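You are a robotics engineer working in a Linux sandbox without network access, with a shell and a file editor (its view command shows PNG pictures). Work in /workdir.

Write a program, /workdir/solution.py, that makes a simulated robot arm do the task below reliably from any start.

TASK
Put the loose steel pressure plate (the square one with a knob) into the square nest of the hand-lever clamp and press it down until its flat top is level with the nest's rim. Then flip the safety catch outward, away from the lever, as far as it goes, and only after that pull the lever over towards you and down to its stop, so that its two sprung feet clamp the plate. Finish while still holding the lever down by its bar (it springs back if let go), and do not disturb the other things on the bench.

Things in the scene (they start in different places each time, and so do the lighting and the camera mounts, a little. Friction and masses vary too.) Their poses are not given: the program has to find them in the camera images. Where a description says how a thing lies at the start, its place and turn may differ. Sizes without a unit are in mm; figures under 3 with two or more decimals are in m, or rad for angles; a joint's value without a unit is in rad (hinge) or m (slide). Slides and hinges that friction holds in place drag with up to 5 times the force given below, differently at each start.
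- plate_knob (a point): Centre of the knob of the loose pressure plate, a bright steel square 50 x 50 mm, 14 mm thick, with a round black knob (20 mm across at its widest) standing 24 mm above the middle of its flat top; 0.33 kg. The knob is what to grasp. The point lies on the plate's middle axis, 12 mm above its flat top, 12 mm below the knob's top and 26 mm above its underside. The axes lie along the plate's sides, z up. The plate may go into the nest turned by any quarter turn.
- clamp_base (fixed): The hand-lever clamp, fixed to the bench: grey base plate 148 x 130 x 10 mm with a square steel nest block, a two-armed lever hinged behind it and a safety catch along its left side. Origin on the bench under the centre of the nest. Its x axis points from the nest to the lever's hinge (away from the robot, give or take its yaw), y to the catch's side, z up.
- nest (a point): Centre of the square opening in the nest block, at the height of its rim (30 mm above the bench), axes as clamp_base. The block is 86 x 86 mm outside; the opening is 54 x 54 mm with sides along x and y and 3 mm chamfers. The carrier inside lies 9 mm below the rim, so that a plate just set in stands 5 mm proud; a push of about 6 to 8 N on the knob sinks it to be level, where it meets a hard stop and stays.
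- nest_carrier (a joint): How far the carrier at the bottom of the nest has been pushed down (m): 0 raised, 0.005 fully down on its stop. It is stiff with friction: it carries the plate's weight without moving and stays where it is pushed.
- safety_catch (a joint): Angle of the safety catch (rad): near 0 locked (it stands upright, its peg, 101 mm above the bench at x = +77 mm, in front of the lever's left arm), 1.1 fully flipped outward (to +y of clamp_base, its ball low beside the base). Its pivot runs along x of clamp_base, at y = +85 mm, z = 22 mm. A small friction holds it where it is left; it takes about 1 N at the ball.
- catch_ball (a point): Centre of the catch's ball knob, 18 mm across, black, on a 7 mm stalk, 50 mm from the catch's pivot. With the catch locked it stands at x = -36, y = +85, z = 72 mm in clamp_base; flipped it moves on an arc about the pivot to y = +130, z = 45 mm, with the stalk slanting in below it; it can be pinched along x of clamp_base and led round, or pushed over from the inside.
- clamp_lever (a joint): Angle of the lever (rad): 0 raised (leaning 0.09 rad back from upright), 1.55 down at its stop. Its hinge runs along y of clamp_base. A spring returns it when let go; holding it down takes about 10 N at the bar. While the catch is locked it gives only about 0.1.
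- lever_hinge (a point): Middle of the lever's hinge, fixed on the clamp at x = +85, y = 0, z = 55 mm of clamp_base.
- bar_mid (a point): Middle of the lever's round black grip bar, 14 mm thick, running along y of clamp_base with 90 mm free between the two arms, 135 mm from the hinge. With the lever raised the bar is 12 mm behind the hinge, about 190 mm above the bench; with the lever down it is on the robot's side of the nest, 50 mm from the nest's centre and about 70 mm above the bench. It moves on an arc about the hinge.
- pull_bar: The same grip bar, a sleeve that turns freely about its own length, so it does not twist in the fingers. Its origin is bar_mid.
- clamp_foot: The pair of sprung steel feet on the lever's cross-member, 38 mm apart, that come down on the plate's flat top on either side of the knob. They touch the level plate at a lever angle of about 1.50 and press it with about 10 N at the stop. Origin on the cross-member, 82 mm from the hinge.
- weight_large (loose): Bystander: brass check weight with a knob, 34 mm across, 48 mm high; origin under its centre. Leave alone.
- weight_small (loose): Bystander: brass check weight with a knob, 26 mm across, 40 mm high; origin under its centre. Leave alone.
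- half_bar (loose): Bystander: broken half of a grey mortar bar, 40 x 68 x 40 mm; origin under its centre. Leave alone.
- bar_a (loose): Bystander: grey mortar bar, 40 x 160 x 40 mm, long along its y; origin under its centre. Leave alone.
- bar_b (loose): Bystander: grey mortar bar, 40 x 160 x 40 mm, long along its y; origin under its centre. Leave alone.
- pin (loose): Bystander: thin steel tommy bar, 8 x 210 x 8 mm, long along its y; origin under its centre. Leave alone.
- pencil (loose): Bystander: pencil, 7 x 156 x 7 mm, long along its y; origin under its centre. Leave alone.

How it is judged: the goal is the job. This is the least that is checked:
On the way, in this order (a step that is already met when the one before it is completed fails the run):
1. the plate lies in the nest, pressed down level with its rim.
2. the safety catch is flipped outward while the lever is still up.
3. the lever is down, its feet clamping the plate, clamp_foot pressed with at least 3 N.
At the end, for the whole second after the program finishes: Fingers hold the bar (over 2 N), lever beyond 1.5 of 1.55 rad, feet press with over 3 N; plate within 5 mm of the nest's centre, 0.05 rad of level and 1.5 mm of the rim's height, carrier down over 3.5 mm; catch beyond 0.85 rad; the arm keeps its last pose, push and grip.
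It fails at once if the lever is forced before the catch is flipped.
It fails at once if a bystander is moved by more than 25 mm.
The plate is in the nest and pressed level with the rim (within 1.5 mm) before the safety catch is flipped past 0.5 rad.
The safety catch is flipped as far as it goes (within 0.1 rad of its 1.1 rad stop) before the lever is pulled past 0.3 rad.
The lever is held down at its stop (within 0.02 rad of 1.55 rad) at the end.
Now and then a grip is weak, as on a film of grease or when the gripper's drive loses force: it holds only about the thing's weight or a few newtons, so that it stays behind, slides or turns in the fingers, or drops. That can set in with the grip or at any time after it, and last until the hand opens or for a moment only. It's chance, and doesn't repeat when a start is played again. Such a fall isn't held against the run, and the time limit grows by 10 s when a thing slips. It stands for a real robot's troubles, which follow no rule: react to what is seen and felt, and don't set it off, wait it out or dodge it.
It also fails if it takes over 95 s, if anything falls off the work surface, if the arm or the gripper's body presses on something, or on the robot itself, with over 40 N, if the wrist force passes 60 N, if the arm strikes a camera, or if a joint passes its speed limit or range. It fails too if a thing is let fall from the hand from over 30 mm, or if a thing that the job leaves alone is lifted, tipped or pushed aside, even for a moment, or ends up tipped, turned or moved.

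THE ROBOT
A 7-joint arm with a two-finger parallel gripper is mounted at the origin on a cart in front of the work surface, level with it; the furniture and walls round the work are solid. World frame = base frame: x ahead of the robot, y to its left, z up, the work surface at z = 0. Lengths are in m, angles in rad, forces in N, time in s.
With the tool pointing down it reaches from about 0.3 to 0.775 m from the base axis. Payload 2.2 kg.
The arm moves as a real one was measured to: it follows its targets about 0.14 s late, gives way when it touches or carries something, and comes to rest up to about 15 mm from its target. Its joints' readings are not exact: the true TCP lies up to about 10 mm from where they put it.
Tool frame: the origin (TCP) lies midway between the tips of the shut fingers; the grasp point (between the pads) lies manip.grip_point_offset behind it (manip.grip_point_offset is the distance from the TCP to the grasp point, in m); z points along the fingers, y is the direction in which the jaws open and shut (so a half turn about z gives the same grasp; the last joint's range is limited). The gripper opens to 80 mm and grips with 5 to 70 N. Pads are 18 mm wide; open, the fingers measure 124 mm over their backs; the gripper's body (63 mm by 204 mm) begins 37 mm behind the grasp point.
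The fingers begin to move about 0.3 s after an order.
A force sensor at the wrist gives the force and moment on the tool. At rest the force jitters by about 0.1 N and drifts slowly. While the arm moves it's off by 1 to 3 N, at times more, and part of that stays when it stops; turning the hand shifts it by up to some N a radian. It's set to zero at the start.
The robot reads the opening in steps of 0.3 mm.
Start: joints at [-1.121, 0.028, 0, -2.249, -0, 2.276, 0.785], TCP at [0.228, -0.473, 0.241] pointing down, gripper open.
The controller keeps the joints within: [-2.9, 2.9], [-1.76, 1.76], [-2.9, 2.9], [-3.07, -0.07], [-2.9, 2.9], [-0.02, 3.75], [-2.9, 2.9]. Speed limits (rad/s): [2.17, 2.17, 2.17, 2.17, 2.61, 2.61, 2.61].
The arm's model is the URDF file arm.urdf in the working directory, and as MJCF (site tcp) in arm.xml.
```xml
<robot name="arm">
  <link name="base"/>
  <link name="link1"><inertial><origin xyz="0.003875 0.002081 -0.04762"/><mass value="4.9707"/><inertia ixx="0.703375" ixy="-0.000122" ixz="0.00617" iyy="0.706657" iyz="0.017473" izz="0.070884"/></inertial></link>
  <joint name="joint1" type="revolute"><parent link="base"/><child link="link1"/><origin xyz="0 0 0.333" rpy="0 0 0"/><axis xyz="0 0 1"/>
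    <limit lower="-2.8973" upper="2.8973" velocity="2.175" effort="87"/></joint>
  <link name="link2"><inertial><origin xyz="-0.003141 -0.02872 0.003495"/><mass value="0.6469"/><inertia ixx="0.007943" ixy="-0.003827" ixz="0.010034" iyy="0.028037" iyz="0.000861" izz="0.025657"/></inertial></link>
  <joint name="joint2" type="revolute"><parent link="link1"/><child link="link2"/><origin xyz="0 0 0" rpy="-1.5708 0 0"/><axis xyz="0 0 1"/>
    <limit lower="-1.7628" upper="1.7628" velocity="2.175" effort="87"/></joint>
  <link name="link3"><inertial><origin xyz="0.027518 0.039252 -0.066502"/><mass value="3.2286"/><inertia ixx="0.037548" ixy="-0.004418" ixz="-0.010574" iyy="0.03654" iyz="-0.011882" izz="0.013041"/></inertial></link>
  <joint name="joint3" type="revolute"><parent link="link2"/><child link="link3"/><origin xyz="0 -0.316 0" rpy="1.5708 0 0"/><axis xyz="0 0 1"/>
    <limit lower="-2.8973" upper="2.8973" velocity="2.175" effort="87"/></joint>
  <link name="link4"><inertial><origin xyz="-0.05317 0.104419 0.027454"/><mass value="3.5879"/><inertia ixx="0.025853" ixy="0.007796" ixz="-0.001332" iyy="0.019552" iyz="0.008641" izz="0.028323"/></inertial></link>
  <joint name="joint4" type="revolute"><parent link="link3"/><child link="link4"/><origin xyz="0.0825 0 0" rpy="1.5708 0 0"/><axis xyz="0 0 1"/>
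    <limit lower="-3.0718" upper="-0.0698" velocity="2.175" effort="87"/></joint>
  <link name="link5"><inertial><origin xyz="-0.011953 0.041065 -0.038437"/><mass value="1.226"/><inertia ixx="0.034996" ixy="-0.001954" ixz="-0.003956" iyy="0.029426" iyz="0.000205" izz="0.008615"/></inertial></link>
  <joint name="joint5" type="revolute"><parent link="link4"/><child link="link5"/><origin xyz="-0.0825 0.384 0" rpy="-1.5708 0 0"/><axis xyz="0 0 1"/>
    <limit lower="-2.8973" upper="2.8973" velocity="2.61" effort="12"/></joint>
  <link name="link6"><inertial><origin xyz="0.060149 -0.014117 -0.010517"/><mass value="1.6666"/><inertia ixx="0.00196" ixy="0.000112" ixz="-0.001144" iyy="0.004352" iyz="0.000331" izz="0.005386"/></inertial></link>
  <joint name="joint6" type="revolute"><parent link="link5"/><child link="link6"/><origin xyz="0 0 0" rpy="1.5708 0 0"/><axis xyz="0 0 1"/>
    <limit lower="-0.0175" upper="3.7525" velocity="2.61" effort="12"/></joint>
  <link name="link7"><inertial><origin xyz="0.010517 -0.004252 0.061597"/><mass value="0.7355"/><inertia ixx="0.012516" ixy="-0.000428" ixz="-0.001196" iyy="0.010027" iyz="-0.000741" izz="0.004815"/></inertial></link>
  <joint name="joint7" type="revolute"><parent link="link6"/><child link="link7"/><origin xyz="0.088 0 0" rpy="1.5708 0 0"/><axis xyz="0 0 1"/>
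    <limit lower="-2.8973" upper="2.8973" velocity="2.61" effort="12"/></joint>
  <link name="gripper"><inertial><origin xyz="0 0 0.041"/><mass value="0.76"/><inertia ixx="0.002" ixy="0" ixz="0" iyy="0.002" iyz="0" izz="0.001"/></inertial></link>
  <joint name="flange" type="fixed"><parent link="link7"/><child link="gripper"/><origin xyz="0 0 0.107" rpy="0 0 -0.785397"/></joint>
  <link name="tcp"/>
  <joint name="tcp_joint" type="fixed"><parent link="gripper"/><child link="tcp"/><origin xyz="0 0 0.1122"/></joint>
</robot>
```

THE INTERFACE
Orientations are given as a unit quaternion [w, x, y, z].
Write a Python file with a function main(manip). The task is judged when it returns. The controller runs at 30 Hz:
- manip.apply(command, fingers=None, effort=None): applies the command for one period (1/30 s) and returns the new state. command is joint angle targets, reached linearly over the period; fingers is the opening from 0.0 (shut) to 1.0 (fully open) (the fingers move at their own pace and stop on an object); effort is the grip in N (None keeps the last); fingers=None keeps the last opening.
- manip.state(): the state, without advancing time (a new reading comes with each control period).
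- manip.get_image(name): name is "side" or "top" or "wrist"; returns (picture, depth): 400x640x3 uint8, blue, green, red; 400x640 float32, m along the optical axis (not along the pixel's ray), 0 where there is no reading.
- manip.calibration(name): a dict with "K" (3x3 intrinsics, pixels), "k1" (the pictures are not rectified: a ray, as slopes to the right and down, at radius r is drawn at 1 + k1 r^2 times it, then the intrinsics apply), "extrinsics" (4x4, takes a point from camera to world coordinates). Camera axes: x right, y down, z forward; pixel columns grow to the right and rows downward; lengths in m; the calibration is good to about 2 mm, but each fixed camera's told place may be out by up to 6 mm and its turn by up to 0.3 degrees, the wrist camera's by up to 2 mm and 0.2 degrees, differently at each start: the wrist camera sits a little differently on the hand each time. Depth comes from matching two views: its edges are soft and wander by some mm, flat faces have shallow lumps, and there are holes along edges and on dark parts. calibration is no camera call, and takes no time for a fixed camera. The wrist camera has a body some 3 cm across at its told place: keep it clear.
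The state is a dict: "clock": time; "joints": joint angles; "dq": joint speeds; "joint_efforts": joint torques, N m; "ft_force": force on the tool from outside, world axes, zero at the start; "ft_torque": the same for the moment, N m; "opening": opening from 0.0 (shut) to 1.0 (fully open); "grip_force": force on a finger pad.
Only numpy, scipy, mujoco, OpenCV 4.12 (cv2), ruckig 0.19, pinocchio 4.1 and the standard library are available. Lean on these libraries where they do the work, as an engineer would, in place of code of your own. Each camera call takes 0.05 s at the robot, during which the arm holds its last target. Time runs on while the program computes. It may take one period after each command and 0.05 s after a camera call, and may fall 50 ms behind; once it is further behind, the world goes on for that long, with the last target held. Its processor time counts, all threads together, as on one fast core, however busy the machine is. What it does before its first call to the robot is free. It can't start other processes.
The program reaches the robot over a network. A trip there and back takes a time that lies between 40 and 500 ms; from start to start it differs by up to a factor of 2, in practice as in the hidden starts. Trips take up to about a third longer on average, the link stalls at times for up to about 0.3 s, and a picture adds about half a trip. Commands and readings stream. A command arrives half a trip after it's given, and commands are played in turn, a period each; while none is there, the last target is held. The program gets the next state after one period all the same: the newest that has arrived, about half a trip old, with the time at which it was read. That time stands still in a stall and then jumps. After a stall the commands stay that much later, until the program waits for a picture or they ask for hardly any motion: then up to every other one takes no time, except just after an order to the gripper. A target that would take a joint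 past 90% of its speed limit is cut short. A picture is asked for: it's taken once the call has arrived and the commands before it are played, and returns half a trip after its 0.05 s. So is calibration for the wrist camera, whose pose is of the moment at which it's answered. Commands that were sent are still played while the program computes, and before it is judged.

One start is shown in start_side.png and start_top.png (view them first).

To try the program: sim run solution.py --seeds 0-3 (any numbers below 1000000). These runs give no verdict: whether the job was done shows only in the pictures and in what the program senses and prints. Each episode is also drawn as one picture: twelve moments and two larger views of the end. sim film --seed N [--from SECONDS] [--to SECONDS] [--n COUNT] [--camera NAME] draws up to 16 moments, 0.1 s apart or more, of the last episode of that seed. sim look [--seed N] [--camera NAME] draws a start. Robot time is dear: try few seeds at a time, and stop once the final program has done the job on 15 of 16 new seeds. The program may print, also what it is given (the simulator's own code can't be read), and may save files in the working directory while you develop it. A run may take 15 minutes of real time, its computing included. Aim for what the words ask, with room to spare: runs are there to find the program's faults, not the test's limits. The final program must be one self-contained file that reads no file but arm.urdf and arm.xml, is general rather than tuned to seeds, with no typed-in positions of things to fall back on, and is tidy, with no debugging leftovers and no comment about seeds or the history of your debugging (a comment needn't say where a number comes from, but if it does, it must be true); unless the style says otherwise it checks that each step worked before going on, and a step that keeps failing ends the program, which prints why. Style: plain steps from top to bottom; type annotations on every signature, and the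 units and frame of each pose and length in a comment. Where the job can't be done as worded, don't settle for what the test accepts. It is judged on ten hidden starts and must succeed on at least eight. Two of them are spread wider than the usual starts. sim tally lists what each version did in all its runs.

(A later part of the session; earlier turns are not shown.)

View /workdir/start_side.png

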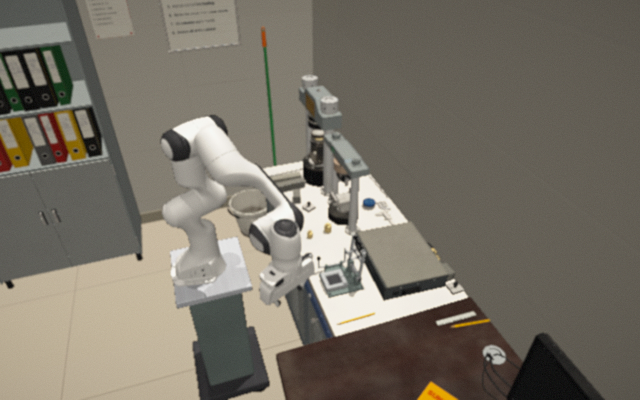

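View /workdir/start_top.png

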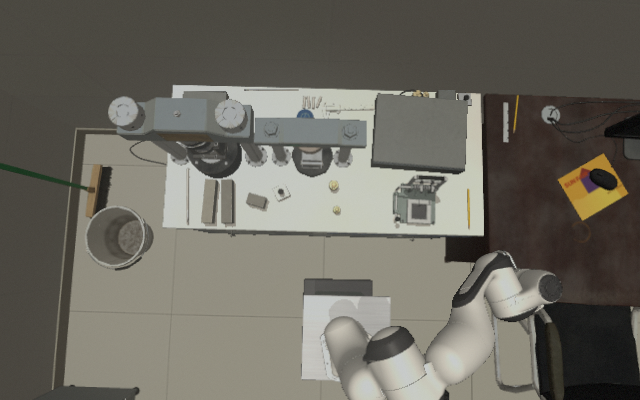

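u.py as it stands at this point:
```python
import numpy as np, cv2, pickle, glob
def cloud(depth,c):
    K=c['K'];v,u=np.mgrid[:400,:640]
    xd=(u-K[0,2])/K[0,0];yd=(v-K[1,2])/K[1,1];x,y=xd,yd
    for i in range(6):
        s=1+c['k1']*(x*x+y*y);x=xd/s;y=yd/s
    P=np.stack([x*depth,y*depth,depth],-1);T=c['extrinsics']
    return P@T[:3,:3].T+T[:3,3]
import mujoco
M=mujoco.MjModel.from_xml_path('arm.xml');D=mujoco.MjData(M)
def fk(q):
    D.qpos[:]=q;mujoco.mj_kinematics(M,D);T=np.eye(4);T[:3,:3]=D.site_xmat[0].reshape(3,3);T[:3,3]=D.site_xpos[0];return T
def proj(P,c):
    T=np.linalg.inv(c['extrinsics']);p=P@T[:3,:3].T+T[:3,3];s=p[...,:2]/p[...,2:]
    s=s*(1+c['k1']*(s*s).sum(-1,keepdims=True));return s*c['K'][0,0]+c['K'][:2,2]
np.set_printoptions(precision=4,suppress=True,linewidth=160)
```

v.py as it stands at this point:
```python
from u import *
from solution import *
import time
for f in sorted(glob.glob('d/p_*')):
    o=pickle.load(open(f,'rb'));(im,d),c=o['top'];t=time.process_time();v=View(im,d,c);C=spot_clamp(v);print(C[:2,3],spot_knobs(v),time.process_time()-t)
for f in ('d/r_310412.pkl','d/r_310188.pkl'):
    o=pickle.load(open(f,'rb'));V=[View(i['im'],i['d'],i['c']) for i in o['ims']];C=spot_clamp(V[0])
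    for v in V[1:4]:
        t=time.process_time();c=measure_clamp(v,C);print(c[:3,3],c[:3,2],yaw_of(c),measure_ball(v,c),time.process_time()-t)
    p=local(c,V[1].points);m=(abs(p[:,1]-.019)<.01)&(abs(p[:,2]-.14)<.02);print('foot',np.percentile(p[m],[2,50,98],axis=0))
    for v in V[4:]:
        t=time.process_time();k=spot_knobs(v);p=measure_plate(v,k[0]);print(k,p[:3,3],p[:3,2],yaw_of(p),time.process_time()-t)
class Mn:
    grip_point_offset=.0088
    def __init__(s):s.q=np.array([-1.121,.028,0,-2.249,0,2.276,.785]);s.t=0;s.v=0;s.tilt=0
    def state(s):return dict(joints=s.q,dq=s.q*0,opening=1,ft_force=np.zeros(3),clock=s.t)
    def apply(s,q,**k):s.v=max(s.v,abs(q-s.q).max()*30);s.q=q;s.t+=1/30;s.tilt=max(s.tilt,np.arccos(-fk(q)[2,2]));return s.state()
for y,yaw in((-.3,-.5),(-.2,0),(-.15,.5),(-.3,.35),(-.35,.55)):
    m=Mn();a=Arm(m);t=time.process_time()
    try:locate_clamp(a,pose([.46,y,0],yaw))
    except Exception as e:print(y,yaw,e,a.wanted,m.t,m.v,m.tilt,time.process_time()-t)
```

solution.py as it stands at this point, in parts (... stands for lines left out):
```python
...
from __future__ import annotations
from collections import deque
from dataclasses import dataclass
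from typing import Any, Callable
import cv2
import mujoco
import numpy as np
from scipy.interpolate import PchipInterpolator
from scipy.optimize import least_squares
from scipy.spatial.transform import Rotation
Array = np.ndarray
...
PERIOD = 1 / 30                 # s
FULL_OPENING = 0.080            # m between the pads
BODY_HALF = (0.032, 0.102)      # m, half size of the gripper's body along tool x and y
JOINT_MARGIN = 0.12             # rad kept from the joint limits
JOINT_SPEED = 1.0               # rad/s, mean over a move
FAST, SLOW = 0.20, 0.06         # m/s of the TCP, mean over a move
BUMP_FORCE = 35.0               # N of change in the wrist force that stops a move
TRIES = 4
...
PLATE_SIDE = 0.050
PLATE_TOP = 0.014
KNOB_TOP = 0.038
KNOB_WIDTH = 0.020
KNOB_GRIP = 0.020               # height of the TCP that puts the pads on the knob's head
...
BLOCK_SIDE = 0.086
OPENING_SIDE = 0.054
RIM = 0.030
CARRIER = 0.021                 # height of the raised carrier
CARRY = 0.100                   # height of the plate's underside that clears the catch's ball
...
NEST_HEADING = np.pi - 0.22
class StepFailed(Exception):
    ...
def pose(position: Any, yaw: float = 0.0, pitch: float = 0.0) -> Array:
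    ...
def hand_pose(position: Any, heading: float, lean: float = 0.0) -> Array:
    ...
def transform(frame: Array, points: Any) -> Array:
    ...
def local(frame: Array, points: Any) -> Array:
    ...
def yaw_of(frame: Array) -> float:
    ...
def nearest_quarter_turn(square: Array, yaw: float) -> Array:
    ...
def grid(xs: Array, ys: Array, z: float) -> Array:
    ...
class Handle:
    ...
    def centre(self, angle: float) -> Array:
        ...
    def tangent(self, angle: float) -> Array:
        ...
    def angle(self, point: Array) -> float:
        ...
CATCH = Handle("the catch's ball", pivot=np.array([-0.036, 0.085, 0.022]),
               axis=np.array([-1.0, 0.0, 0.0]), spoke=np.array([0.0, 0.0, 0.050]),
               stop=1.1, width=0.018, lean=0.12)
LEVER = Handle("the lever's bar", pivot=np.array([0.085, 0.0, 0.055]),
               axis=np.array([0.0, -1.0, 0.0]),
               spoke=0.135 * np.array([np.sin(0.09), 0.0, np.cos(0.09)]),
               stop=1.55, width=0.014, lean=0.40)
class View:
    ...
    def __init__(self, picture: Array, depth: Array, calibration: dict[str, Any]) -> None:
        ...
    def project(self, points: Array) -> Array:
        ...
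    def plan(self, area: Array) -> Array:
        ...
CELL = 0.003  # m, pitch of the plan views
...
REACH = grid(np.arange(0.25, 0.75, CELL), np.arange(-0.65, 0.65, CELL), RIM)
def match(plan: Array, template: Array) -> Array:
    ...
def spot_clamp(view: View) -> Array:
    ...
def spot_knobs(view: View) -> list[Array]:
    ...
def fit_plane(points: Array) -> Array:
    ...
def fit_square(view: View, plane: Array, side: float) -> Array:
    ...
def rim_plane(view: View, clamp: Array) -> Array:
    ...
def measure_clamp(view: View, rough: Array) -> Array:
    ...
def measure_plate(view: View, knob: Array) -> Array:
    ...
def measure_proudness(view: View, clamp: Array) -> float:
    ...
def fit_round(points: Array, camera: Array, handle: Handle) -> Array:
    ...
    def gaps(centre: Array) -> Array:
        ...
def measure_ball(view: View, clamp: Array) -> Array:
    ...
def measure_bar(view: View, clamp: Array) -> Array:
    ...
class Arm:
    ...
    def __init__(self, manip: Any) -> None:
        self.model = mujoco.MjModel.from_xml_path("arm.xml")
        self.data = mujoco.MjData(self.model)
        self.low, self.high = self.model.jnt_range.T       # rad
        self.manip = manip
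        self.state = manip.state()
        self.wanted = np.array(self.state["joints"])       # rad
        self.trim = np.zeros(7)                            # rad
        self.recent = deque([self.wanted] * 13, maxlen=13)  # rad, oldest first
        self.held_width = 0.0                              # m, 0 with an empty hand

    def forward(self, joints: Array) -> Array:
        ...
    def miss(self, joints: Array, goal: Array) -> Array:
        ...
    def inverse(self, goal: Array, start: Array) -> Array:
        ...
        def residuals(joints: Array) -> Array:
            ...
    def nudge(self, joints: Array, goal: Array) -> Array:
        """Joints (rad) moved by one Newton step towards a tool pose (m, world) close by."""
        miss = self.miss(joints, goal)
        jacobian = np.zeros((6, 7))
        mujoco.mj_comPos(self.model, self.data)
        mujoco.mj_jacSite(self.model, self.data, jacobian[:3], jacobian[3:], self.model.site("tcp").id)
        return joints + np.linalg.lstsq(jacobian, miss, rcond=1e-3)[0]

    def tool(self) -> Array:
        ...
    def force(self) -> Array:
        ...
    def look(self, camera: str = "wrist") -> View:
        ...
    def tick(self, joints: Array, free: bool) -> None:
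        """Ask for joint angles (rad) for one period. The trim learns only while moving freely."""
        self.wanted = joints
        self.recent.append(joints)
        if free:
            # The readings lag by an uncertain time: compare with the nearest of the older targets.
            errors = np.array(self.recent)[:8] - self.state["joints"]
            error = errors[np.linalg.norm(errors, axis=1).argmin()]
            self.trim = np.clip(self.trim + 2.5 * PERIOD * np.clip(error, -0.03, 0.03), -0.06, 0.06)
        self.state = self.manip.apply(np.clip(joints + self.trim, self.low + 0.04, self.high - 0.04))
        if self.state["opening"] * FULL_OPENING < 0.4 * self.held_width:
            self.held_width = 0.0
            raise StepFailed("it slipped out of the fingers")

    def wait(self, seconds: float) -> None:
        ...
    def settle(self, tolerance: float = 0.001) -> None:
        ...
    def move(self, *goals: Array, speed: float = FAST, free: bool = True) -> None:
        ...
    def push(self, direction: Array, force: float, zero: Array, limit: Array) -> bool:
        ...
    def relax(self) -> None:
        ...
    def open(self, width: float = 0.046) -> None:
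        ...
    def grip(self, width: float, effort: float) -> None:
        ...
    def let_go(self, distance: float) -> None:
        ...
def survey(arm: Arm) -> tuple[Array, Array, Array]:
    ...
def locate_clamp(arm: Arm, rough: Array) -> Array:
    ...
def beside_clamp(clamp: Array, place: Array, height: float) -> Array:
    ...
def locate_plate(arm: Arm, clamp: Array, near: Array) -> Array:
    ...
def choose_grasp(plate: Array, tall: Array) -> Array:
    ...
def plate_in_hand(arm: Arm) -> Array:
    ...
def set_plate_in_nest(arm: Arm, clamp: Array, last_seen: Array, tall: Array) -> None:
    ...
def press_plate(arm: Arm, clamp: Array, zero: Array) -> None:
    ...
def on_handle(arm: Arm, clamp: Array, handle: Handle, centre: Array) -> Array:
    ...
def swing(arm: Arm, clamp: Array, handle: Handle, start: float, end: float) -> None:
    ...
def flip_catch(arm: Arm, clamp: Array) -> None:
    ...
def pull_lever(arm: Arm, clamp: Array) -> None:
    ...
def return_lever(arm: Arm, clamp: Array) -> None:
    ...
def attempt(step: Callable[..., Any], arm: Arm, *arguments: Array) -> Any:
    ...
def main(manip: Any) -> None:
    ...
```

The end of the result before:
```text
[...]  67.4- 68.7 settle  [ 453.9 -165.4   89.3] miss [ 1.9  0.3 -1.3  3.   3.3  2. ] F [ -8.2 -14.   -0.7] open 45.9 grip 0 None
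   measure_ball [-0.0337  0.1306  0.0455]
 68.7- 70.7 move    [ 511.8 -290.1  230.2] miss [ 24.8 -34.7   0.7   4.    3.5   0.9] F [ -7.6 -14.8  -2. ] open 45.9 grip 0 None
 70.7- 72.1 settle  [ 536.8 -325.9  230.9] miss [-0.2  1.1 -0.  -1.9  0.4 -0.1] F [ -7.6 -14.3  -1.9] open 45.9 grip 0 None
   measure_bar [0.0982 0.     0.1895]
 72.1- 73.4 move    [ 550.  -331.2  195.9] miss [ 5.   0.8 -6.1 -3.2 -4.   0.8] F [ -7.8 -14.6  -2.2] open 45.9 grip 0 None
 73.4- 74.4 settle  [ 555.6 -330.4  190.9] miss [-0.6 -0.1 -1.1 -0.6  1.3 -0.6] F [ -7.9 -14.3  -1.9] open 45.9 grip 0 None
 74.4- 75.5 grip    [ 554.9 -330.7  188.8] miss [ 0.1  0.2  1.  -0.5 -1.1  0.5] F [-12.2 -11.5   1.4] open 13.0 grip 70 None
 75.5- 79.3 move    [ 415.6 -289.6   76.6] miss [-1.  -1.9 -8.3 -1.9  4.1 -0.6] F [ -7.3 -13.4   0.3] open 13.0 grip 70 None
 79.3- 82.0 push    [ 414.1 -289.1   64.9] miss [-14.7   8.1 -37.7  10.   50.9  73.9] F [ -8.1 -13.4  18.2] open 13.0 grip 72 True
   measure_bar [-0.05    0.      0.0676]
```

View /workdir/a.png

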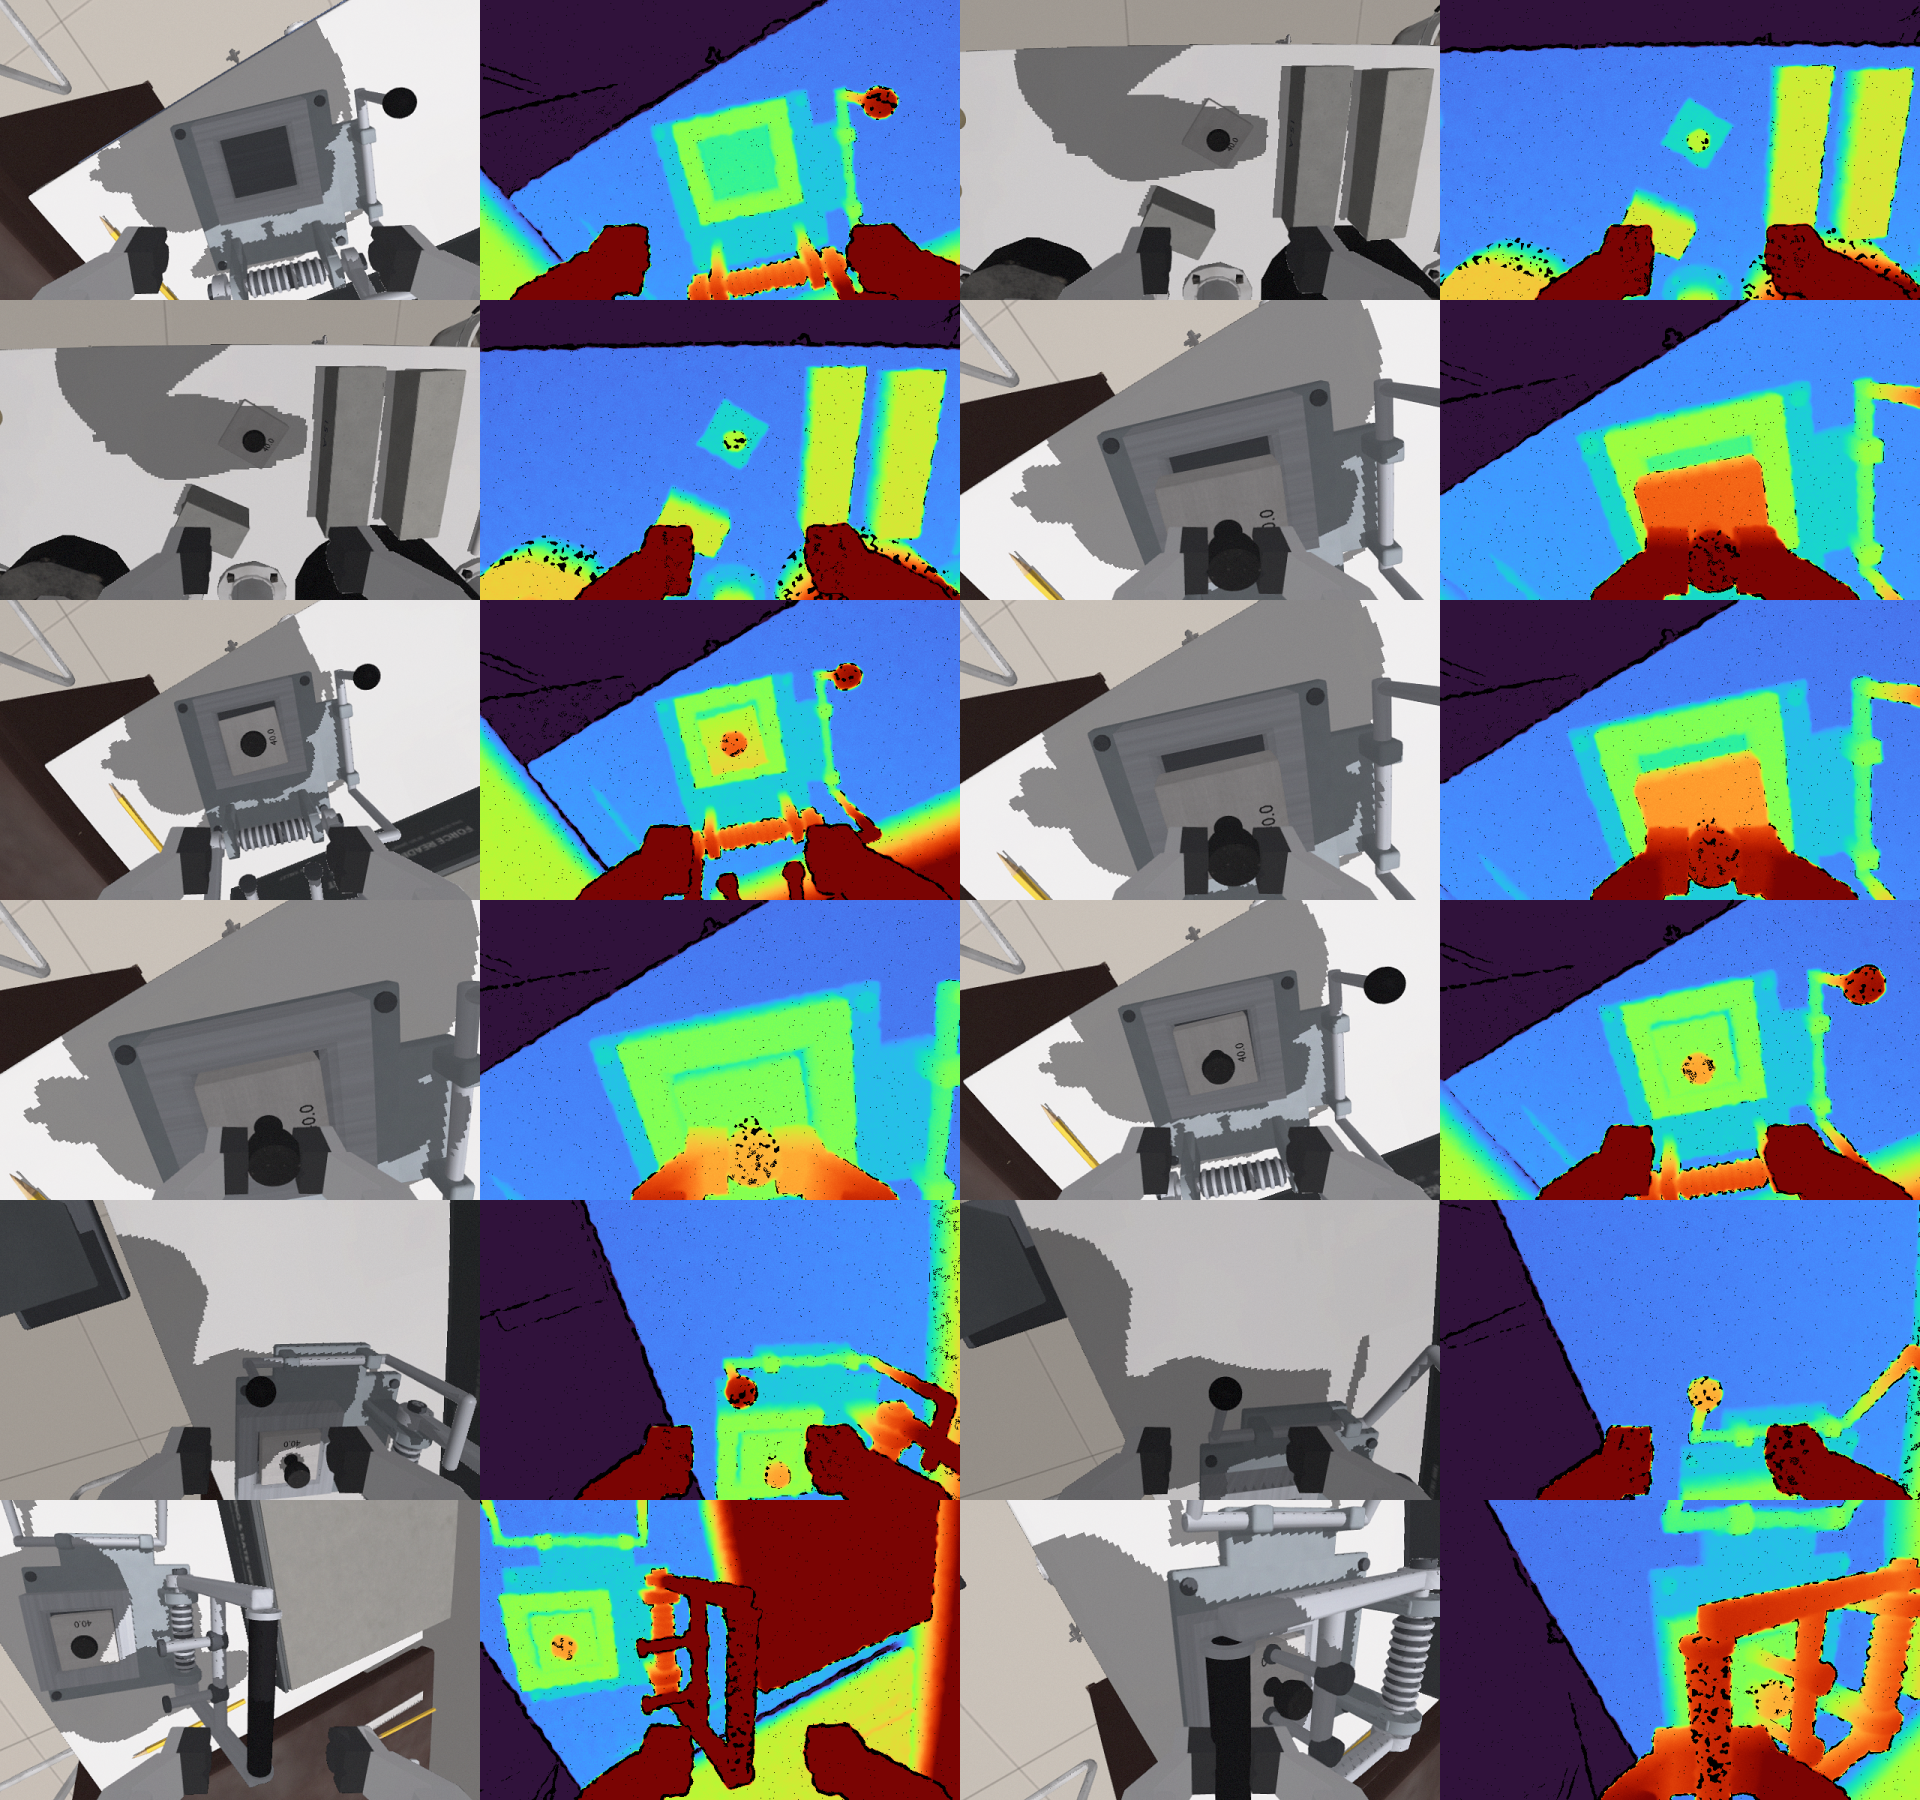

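```bash
cd /workdir; cp d/r_310412.pkl d/first.pkl; cat > v.py <<'E'
from u import *
from scipy.optimize import least_squares
o=pickle.load(open('d/first.pkl','rb'));L=o['log']
t=np.array([s['clock'] for _,_,s in L]);C=np.array([q for q,_,_ in L]);Q=np.array([s['joints'] for _,_,s in L]);V=np.array([s['dq'] for _,_,s in L]);E=np.array([s['joint_efforts'] for _,_,s in L])
for i in range(0,len(L),4):
    if 26.8<t[i]<33.5:print(i,round(t[i],2),(fk(C[i])[:3,3]*1000).round(1),(fk(Q[i])[:3,3]*1000).round(1),((C[i]-Q[i])*1000).round(0))
print([(round(t[i],2),round(L[i][2]['opening']*80,1),round(L[i][2]['grip_force'])) for i in range(len(L)) if 13.3<t[i]<14.7 or 22.3<t[i]<23.2])
print('jumps',[(round(t[i],1),round(t[i+1]-t[i],2)) for i in range(len(t)-1) if t[i+1]-t[i]>.12])
G=[];Js=[]
for q in Q:
    D.qpos[:]=q;D.qvel[:]=0;mujoco.mj_forward(M,D);G.append(D.qfrc_bias.copy());J=np.zeros((6,7));mujoco.mj_jacSite(M,D,J[:3],J[3:],0);Js.append(J)
G=np.array(G);Js=np.array(Js)
m=[i for i in range(12,len(L)) if abs(C[i-10:i]-C[i]).max()<.004 and abs(V[i]).max()<.02]
e=(C[np.array(m)-5]-Q[m]);J=Js[m]
def f(p):return (e*p[:7]+np.einsum('nij,ni->nj',J,np.einsum('nij,nj->ni',J,e)*np.repeat(p[7:9],3))-(E-G)[m]).ravel()
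r=least_squares(f,np.ones(9));print(len(m),r.x,r.fun.reshape(-1,7).std(0),(E-G)[m].std(0))
for j in range(7):
    k=(t<22);print(j,[np.median((E-G)[k&(V[:,j]>a)&(V[:,j]<b),j]).round(2) for a,b in((-.3,-.1),(-.1,-.01),(.01,.1),(.1,.3))])
E
python v.py 2>/dev/null
```

```text
772 26.82 [ 446.7 -293.4  133. ] [ 439.6 -216.7  138.3] [-121.  123.   -2.  176.    8.  -82. -129.]
776 26.92 [ 449.5 -305.6  131.5] [ 438.5 -236.8  136.9] [-104.  124.    1.  177.   13.  -78. -115.]
780 26.92 [ 450.1 -316.3  129.6] [ 438.5 -236.8  136.9] [-120.  145.    1.  204.   18.  -88. -134.]
784 27.22 [ 451.6 -322.3  127.7] [ 439.7 -283.4  130.2] [-60.  82.  10. 124.  23. -54. -75.]
788 27.35 [ 457.1 -321.2  125.7] [ 442.6 -296.8  127.9] [-38.  65.  13.  98.  28. -37. -56.]
792 27.48 [ 462.1 -319.4  119.3] [ 444.6 -307.2  125.7] [-20.  60.  16.  73.  33.  -7. -40.]
796 27.62 [ 466.5 -317.1  108.9] [ 446.  -315.2  123.5] [ -5.  67.  19.  54.  37.  28. -26.]
800 27.75 [ 470.2 -312.9   96.8] [ 449.6 -317.4  121.2] [  2.  78.  20.  37.  38.  63. -18.]
804 27.88 [ 472.5 -308.5   84.8] [ 453.1 -316.1  117.5] [  9.  89.  17.  23.  36.  97. -12.]
808 28.02 [ 473.1 -304.6   74.7] [ 457.6 -313.6  109.2] [ 16.  87.  10.  12.  32. 104.  -6.]
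812 28.15 [ 472.5 -301.5   69. ] [ 461.1 -310.5   97.3] [22. 68.  2.  4. 28. 90. -1.]
816 28.28 [ 470.9 -299.7   67.5] [ 464.  -307.    84.1] [23. 37. -6. -6. 22. 65.  5.]
820 28.42 [ 468.7 -299.1   66.8] [ 465.9 -303.6   72.2] [ 22.   8. -11. -14.  17.  43.  10.]
824 28.42 [ 466.3 -299.3   66.1] [ 465.9 -303.6   72.2] [ 25.   6. -16. -22.  13.  50.  16.]
828 28.68 [ 463.8 -299.5   65.1] [ 467.9 -299.6   61.4] [ 20. -20. -21. -30.   9.  30.  22.]
832 28.82 [ 460.7 -301.    67.7] [ 468.3 -299.5   61.2] [ 19. -30. -26. -36.   5.  24.  27.]
836 28.94 [ 457.5 -302.4   70.3] [ 467.3 -299.9   60.6] [ 18. -40. -28. -40.   1.  15.  29.]
840 29.08 [ 454.9 -303.6   73.2] [ 464.9 -300.5   59.1] [ 16. -50. -27. -40.  -3.   3.  30.]
844 29.22 [ 453.  -304.5   76.6] [ 462.6 -301.6   58.1] [ 13. -60. -24. -40.  -6.  -7.  29.]
848 29.35 [ 451.9 -305.    80.1] [ 460.7 -303.7   57.8] [ 11. -69. -20. -42. -10. -15.  28.]
852 29.48 [ 451.2 -304.7   83.7] [ 459.2 -305.9   58.5] [  9. -77. -14. -43. -14. -23.  27.]
856 29.62 [ 451.  -303.9   86.9] [ 458.2 -307.4   60.8] [  8. -79.  -8. -42. -18. -31.  25.]
860 30.15 [ 451.  -302.9   86.8] [ 455.9 -306.6   74. ] [  6. -43.  -4. -28. -20. -14.  23.]
864 30.34 [ 452.8 -302.9   84.6] [ 455.4 -306.1   74.1] [  3. -33.  -1. -18. -12. -14. -20.]
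868 30.48 [ 454.4 -302.8   81.4] [ 455.1 -305.9   73.9] [  1. -22.   3.  -8. -10. -17. -44.]
872 30.61 [ 455.7 -302.4   77.4] [ 455.3 -305.3   73.9] [ -2. -10.   7.  -1. -13. -15. -39.]
876 30.74 [ 457.  -302.3   73.1] [ 455.4 -304.2   73.6] [ -5.   3.   9.   4. -14.  -5. -23.]
880 30.88 [ 458.6 -302.9   69.3] [ 455.5 -302.8   73.3] [ -8.  15.  10.  10. -12.   5. -25.]
884 31.01 [ 460.1 -303.9   66.5] [ 455.7 -301.2   71.8] [-11.  22.  10.  18.  -9.   7. -31.]
888 31.14 [ 461.7 -305.6   64.2] [ 454.9 -299.4   68.3] [-13.  26.  10.  27.  -7.   9. -34.]
892 31.28 [ 463.5 -307.8   62. ] [ 454.1 -298.5   64.7] [-16.  28.  11.  35.  -4.  11. -33.]
896 31.41 [ 465.4 -310.1   60.7] [ 454.4 -298.7   61.9] [-19.  29.  12.  40.  -1.  11. -30.]
900 31.54 [ 467.  -312.2   60.2] [ 456.3 -299.9   60. ] [-22.  26.  13.  40.   1.  10. -27.]
904 31.68 [ 468.  -313.9   60.2] [ 458.7 -301.5   58.4] [-25.  20.  14.  35.   4.   7. -24.]
908 31.81 [ 468.1 -315.    60.8] [ 461.1 -303.1   57.1] [-27.  11.  15.  28.   7.   4. -22.]
912 31.82 [ 467.6 -315.8   61.7] [ 461.2 -303.2   57.1] [-30.   9.  16.  27.   9.   3. -22.]
916 32.08 [ 466.9 -316.2   62.6] [ 463.5 -306.4   56.7] [-30.  -1.  17.  15.  12.  -0. -22.]
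920 32.21 [ 465.7 -315.6   63.5] [ 463.3 -307.9   57. ] [-29.  -6.  18.  10.  15.  -1. -21.]
924 32.34 [ 464.7 -314.6   64.4] [ 462.9 -309.2   57.3] [-28. -10.  19.   5.  17.  -3. -21.]
928 32.48 [ 463.8 -313.2   65.1] [ 462.3 -310.    57.3] [-26. -15.  20.  -0.  20.  -4. -20.]
932 32.6 [ 463.2 -311.6   64.8] [ 462.  -310.5   57.3] [-25. -17.  21.  -4.  23.  -3. -20.]
936 32.74 [ 462.6 -310.    63.3] [ 461.9 -310.6   57.3] [-24. -16.  22.  -8.  25.  -0. -20.]
940 32.88 [ 462.  -308.3   60.6] [ 462.1 -310.4   57.3] [-23. -11.  23. -11.  27.   5. -19.]
944 33.01 [ 461.3 -306.8   57. ] [ 462.5 -309.7   57.3] [-22.  -5.  22. -13.  26.  12. -19.]
948 33.14 [ 460.5 -305.6   53.8] [ 463.  -308.7   57.2] [-22.  -0.  21. -15.  25.  18. -19.]
952 33.28 [ 459.6 -304.7   51.7] [ 462.4 -307.2   55.9] [-21.   2.  19. -15.  23.  23. -19.]
956 33.41 [ 459.2 -304.5   50.7] [ 461.3 -305.9   54.1] [-21.   2.  18. -14.  21.  24. -19.]
[(np.float64(13.33), 45.9, 0), (np.float64(13.37), 45.3, 0), (np.float64(13.4), 43.3, 0), (np.float64(13.43), 40.6, 0), (np.float64(13.47), 37.6, 0), (np.float64(13.5), 34.3, 0), (np.float64(13.53), 31.3, 0), (np.float64(13.57), 28.0, 0), (np.float64(13.59), 25.3, 0), (np.float64(13.63), 21.3, 0), (np.float64(13.66), 19.0, 28), (np.float64(13.69), 18.0, 60), (np.float64(13.73), 18.0, 60), (np.float64(13.77), 18.0, 60), (np.float64(13.8), 18.0, 60), (np.float64(13.83), 18.0, 60), (np.float64(13.86), 18.3, 29), (np.float64(13.89), 18.6, 21), (np.float64(13.93), 19.0, 19), (np.float64(13.97), 19.0, 19), (np.float64(14.0), 19.0, 19), (np.float64(14.03), 19.0, 19), (np.float64(14.07), 19.0, 19), (np.float64(14.1), 19.0, 19), (np.float64(14.13), 19.0, 19), (np.float64(14.17), 19.0, 19), (np.float64(14.2), 19.0, 19), (np.float64(14.23), 19.0, 19), (np.float64(14.27), 19.0, 19), (np.float64(14.29), 19.0, 19), (np.float64(14.33), 19.0, 19), (np.float64(14.37), 19.0, 19), (np.float64(14.4), 19.0, 19), (np.float64(14.43), 19.0, 19), (np.float64(14.47), 19.0, 19), (np.float64(14.5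), 19.0, 19), (np.float64(14.53), 19.0, 19), (np.float64(14.57), 19.0, 19), (np.float64(14.6), 19.0, 19), (np.float64(14.63), 19.0, 19), (np.float64(14.67), 19.0, 19), (np.float64(22.32), 45.9, 0), (np.float64(22.35), 45.9, 0), (np.float64(22.38), 45.9, 0), (np.float64(22.42), 45.9, 0), (np.float64(22.45), 45.3, 0), (np.float64(22.48), 43.3, 0), (np.float64(22.52), 40.6, 0), (np.float64(22.55), 37.6, 0), (np.float64(22.58), 34.3, 0), (np.float64(22.62), 31.3, 0), (np.float64(22.65), 28.0, 0), (np.float64(22.68), 24.6, 0), (np.float64(22.72), 21.3, 0), (np.float64(22.75), 18.3, 60), (np.float64(22.78), 18.0, 60), (np.float64(22.82), 18.0, 60), (np.float64(22.85), 18.0, 60), (np.float64(22.88), 18.0, 60), (np.float64(22.92), 18.0, 60), (np.float64(22.95), 18.0, 60), (np.float64(22.98), 18.0, 60), (np.float64(23.02), 18.0, 60), (np.float64(23.05), 18.0, 60), (np.float64(23.08), 18.0, 60), (np.float64(23.11), 18.0, 60), (np.float64(23.15), 18.0, 60), (np.float64(23.18), 18.0, 60)]
jumps [(np.float64(4.6), np.float64(0.33)), (np.float64(9.3), np.float64(0.32)), (np.float64(18.4), np.float64(0.32)), (np.float64(24.1), np.float64(0.26)), (np.float64(26.9), np.float64(0.23)), (np.float64(28.4), np.float64(0.27)), (np.float64(29.7), np.float64(0.47)), (np.float64(30.2), np.float64(0.19)), (np.float64(31.8), np.float64(0.19)), (np.float64(38.0), np.float64(0.27)), (np.float64(43.9), np.float64(0.13)), (np.float64(45.4), np.float64(0.38)), (np.float64(50.7), np.float64(0.17)), (np.float64(52.1), np.float64(0.31)), (np.float64(55.3), np.float64(0.27)), (np.float64(57.7), np.float64(0.27)), (np.float64(65.6), np.float64(0.18)), (np.float64(68.7), np.float64(0.34)), (np.float64(72.1), np.float64(0.28)), (np.float64(74.4), np.float64(0.17)), (np.float64(78.9), np.float64(0.28)), (np.float64(79.5), np.float64(0.17)), (np.float64(82.0), np.float64(0.42))]
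264 [ 49.1105  38.9706  39.7327   7.1296  34.0181  26.9697  13.3613 348.3765  -5.0438] [0.1128 0.0912 0.0722 0.112  0.1018 0.0814 0.0621] [0.7735 0.8175 0.6547 0.8665 0.7347 0.2548 0.3   ]
0 [np.float64(nan), np.float64(-1.05), np.float64(1.01), np.float64(0.44)]
1 [np.float64(-2.3), np.float64(-2.83), np.float64(0.28), np.float64(0.69)]
2 [np.float64(nan), np.float64(-1.04), np.float64(0.64), np.float64(nan)]
3 [np.float64(-0.62), np.float64(-0.8), np.float64(1.09), np.float64(1.22)]
4 [np.float64(nan), np.float64(-0.89), np.float64(0.85), np.float64(nan)]
5 [np.float64(-0.37), np.float64(-0.32), np.float64(0.39), np.float64(0.39)]
6 [np.float64(-0.35), np.float64(-0.4), np.float64(0.38), np.float64(0.37)]
```

```bash
cd /workdir; cat > idn.py <<'E'
from u import *
import sys
from scipy.optimize import least_squares
for fn in sys.argv[1:]:
  o=pickle.load(open(fn,'rb'));L=o['log']
  t=np.array([s['clock'] for _,_,s in L]);C=np.array([q for q,_,_ in L]);Q=np.array([s['joints'] for _,_,s in L]);V=np.array([s['dq'] for _,_,s in L]);E=np.array([s['joint_efforts'] for _,_,s in L]);op=np.array([s['opening'] for _,_,s in L])
  A=np.gradient(V,axis=0)*30
  for body in (0,1):
    G=[];Js=[];MA=[]
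    for q,v,a in zip(Q,V,A):
        D.qpos[:]=q;D.qvel[:]=v;mujoco.mj_forward(M,D);G.append(D.qfrc_bias.copy());J=np.zeros((6,7));x=np.zeros(7);mujoco.mj_mulM(M,D,x,a);MA.append(x)
        mujoco.mj_jacBody(M,D,J[:3],J[3:],8) if body else mujoco.mj_jacSite(M,D,J[:3],J[3:],0);Js.append(J)
    G=np.array(G);Js=np.array(Js)
    m=[i for i in range(12,len(L)) if abs(C[i-10:i]-C[i]).max()<.003 and abs(V[i]).max()<.006]
    e=(C[np.array(m)-5]-Q[m]);J=Js[m]
    def f(p):return (e*p[:7]+np.einsum('nij,ni->nj',J,np.einsum('nij,nj->ni',J,e)*np.repeat(p[7:9],3))-(E-G)[m]).ravel()
    r=least_squares(f,np.ones(9));print(len(m),r.x.round(1),r.fun.reshape(-1,7).std(0))
  R=E-G-np.array(MA);k=(op>.5)&(abs(A).max(1)<1)
  n=np.array([np.median(R[k&(V[:,j]<-.015)&(V[:,j]>-.3),j]) for j in range(7)]);p=np.array([np.median(R[k&(V[:,j]>.015)&(V[:,j]<.3),j]) for j in range(7)])
  print('fric',(p-n)/2,'bias',(p+n)/2)
E
python idn.py d/first.pkl d/r_310188.pkl
```

```text
207 [ 47.8  39.7  40.7   6.2  33.4  25.3  13.8 351.8  -5.9] [0.0952 0.0644 0.0611 0.1012 0.0853 0.0721 0.055 ]
207 [ 39.   32.4  48.   13.3  35.1  25.7  10.4 398.4  14.9] [0.0328 0.0536 0.0421 0.0949 0.0361 0.0433 0.0334]
fric [1.0859 1.4209 0.5977 0.971  0.8623 0.3618 0.3878] bias [-0.5881 -0.9846 -0.2023  0.2087  0.0215  0.0555 -0.0092]
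136 [ 59.4  35.4  28.9  17.6  36.5  25.2  10.2 281.   11.6] [0.0874 0.0438 0.1276 0.1121 0.0411 0.0569 0.0486]
136 [ 37.7  25.3  50.5  17.   35.8  32.2   9.4 415.1  14.4] [0.0374 0.0378 0.0421 0.0754 0.0321 0.0374 0.041 ]
fric [   nan 1.3981 0.2939 0.8386 0.8605 0.388  0.3852] bias [    nan -0.9249  0.1087  0.1258  0.0293  0.0042  0.0087]
numpy/_core/fromnumeric.py:3860: RuntimeWarning: Mean of empty slice.
  return _methods._mean(a, axis=axis, dtype=dtype,
numpy/_core/_methods.py:144: RuntimeWarning: invalid value encountered in scalar divide
  ret = ret.dtype.type(ret / rcount)
```

```bash
cd /workdir; python - <<'E'
s=open('solution.py').read()
def rep(a,b):
    global s
    assert s.count(a)==1,a
    s=s.replace(a,b)
rep('''TRIES = 4
''','''TRIES = 4

# The arm's give and friction, fitted roughly to its readings of joint angle and torque
JOINT_STIFFNESS = np.diag([40.0, 30.0, 50.0, 18.0, 35.0, 25.0, 10.0])  # N m/rad
FLANGE_STIFFNESS = np.diag([400.0, 400.0, 400.0, 15.0, 15.0, 15.0])    # N/m, N m/rad, world axes
JOINT_FRICTION = np.array([0.9, 1.4, 0.5, 0.9, 0.85, 0.37, 0.38])      # N m
FF=.75;KI=1.0;EPS=.003
''')
rep('''        self.recent = deque([self.wanted] * 13, maxlen=13)  # rad, oldest first
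''','''        self.sag = np.zeros(7)                             # rad, the learnt part of the trim
        self.recent = deque([self.wanted], maxlen=20)      # rad, the last wanted joints
''')
rep('''        miss = self.miss(joints, goal)
        jacobian = np.zeros((6, 7))
        mujoco.mj_comPos(self.model, self.data)
        mujoco.mj_jacSite(self.model, self.data, jacobian[:3], jacobian[3:], self.model.site("tcp").id)
        return joints + np.linalg.lstsq(jacobian, miss, rcond=1e-3)[0]
''','''        return joints + np.linalg.lstsq(self.jacobians(joints)[0], self.miss(joints, goal), rcond=1e-3)[0]

    def jacobians(self, joints: Array) -> tuple[Array, Array]:
        """Jacobians (m and rad per rad, world axes) of the TCP and the flange at joints (rad)."""
        self.forward(joints)
        mujoco.mj_comPos(self.model, self.data)
        tcp, flange = np.zeros((2, 6, 7))
        mujoco.mj_jacSite(self.model, self.data, tcp[:3], tcp[3:], self.model.site("tcp").id)
        mujoco.mj_jacBody(self.model, self.data, flange[:3], flange[3:], self.model.body("gripper").id)
        return tcp, flange
''')
a=s.index('        if free:\n');b=s.index('        self.state = self.manip.apply(np.clip')
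s=s[:a]+'''        if free and abs(self.state["dq"]).max() < 0.3:
            # The readings lag by an uncertain time: compare with the nearest recent target.
            errors = np.array(self.recent) - self.state["joints"]
            self.sag += KI * PERIOD * np.clip(errors[np.linalg.norm(errors, axis=1).argmin()], -0.02, 0.02)
        tcp, flange = self.jacobians(joints)
        torque = FF * JOINT_FRICTION * np.tanh((joints - self.state["joints"]) / EPS)
        self.trim = self.sag + np.linalg.solve(JOINT_STIFFNESS + flange.T @ FLANGE_STIFFNESS @ flange, torque)
'''+s[b:]
open('solution.py','w').write(s)
E
cat > ls.py <<'E'
from u import *
import solution as S
from solution import *
class Mn:
    grip_point_offset=.0088
    def __init__(s,q,delay,fs):
        s.m=mujoco.MjModel.from_xml_path('arm.xml');s.m.opt.gravity[:]=0;s.m.opt.timestep=1/600;s.m.opt.integrator=3;s.m.opt.noslip_iterations=5
        s.m.dof_frictionloss[:]=np.array([1,1.4,.55,.92,.86,.37,.385])*fs;s.m.dof_damping[:]=[4,6,5,5,3,2,1];s.d=mujoco.MjData(s.m);s.d.qpos[:]=q;s.buf=[q]*delay;s.c=q;s.load=0;mujoco.mj_forward(s.m,s.d);s.tr=[]
    def state(s):return dict(joints=s.d.qpos.copy(),dq=s.d.qvel.copy(),opening=1,ft_force=np.zeros(3),clock=s.d.time)
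    def apply(s,q,**k):
        s.buf.append(q);c=s.buf.pop(0);J=np.zeros((6,7));mujoco.mj_jacBody(s.m,s.d,J[:3],J[3:],8)
        K=np.diag([40,30,50,20,35,25,10])+J.T@FLANGE_STIFFNESS@J;Dm=J.T@np.diag([37]*3+[2]*3)@J
        for i in range(20):
            s.d.qfrc_applied[:]=K@(s.c+(c-s.c)*(i+1)/20-s.d.qpos)-Dm@s.d.qvel+[0,.95,0,-.17,0,0,0]-J[2]*s.load;mujoco.mj_step(s.m,s.d)
        s.c=c;s.tr.append(fk(s.d.qpos)[:3,3]);return s.state()
if __name__=='__main__':
 for ff,ki,eps in((0,0,.003),(.75,0,.003),(.75,1,.003),(.75,1.5,.003),(.9,1,.003),(.9,1,.0015),(.9,1.5,.0015),(.9,.6,.0015),(1,1,.003),(.75,1,.001)):
  S.FF,S.KI,S.EPS=ff,ki,eps;out=[]
  for delay,fs in((4,1),(9,1),(4,.8),(4,1.25)):
    m=Mn(np.array([-.418,.136,0,-2.424,0,2.56,-2.55]),delay,fs);a=Arm(m);r=[]
    for p,h,sp in(([.47,.3,.18],3.14,.25),([.47,.3,.06],2.6,.2),([.47,.3,.025],2.6,.06),([.47,.3,.12],2.6,.2),([.47,-.2,.12],2.9,.2),([.47,-.2,.06],2.9,.09),([.472,-.202,.052],2.87,.02),([.472,-.202,.04],2.87,.02)):
        a.move(hand_pose(p,h),speed=sp);t=m.d.time;a.settle();r.append((m.d.time-t,np.linalg.norm(a.tool()[:3,3]-p)*1000))
    out+=[*np.mean(r,0),np.max(r,0)[1]]
  print(ff,ki,eps,np.round(out,2))
E
python ls.py
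```

```text
0 0 0.003 [1.5  5.19 6.26 1.5  5.19 6.27 1.5  3.92 4.62 1.5  6.95 8.5 ]
0.75 0 0.003 [1.38 2.83 4.26 1.4  2.84 4.54 1.5  3.2  3.6  1.5  2.8  4.84]
0.75 1 0.003 [1.24 1.7  2.73 1.3  2.02 3.   0.99 1.2  1.82 1.34 2.02 4.85]
0.75 1.5 0.003 [1.34 1.6  2.92 1.3  2.05 3.26 1.04 1.   1.33 1.46 1.95 4.2 ]
0.9 1 0.003 [1.04 1.2  2.07 1.12 1.3  2.23 1.19 1.07 1.29 1.23 1.92 3.69]
0.9 1 0.0015 [0.95 1.08 1.67 1.01 1.26 2.07 0.94 0.76 1.   1.23 1.87 3.56]
0.9 1.5 0.0015 [1.04 1.   1.29 1.27 1.64 3.29 0.88 0.82 0.96 1.34 1.68 3.71]
0.9 0.6 0.0015 [0.99 1.08 2.09 1.08 1.12 2.31 0.94 0.76 1.39 1.33 1.76 2.68]
1 1 0.003 [1.05 1.1  1.49 1.06 1.28 2.71 1.03 0.93 1.39 1.24 1.78 2.86]
0.75 1 0.001 [1.24 1.43 2.42 1.3  1.69 2.93 0.85 0.83 1.22 1.34 1.91 4.13]
```

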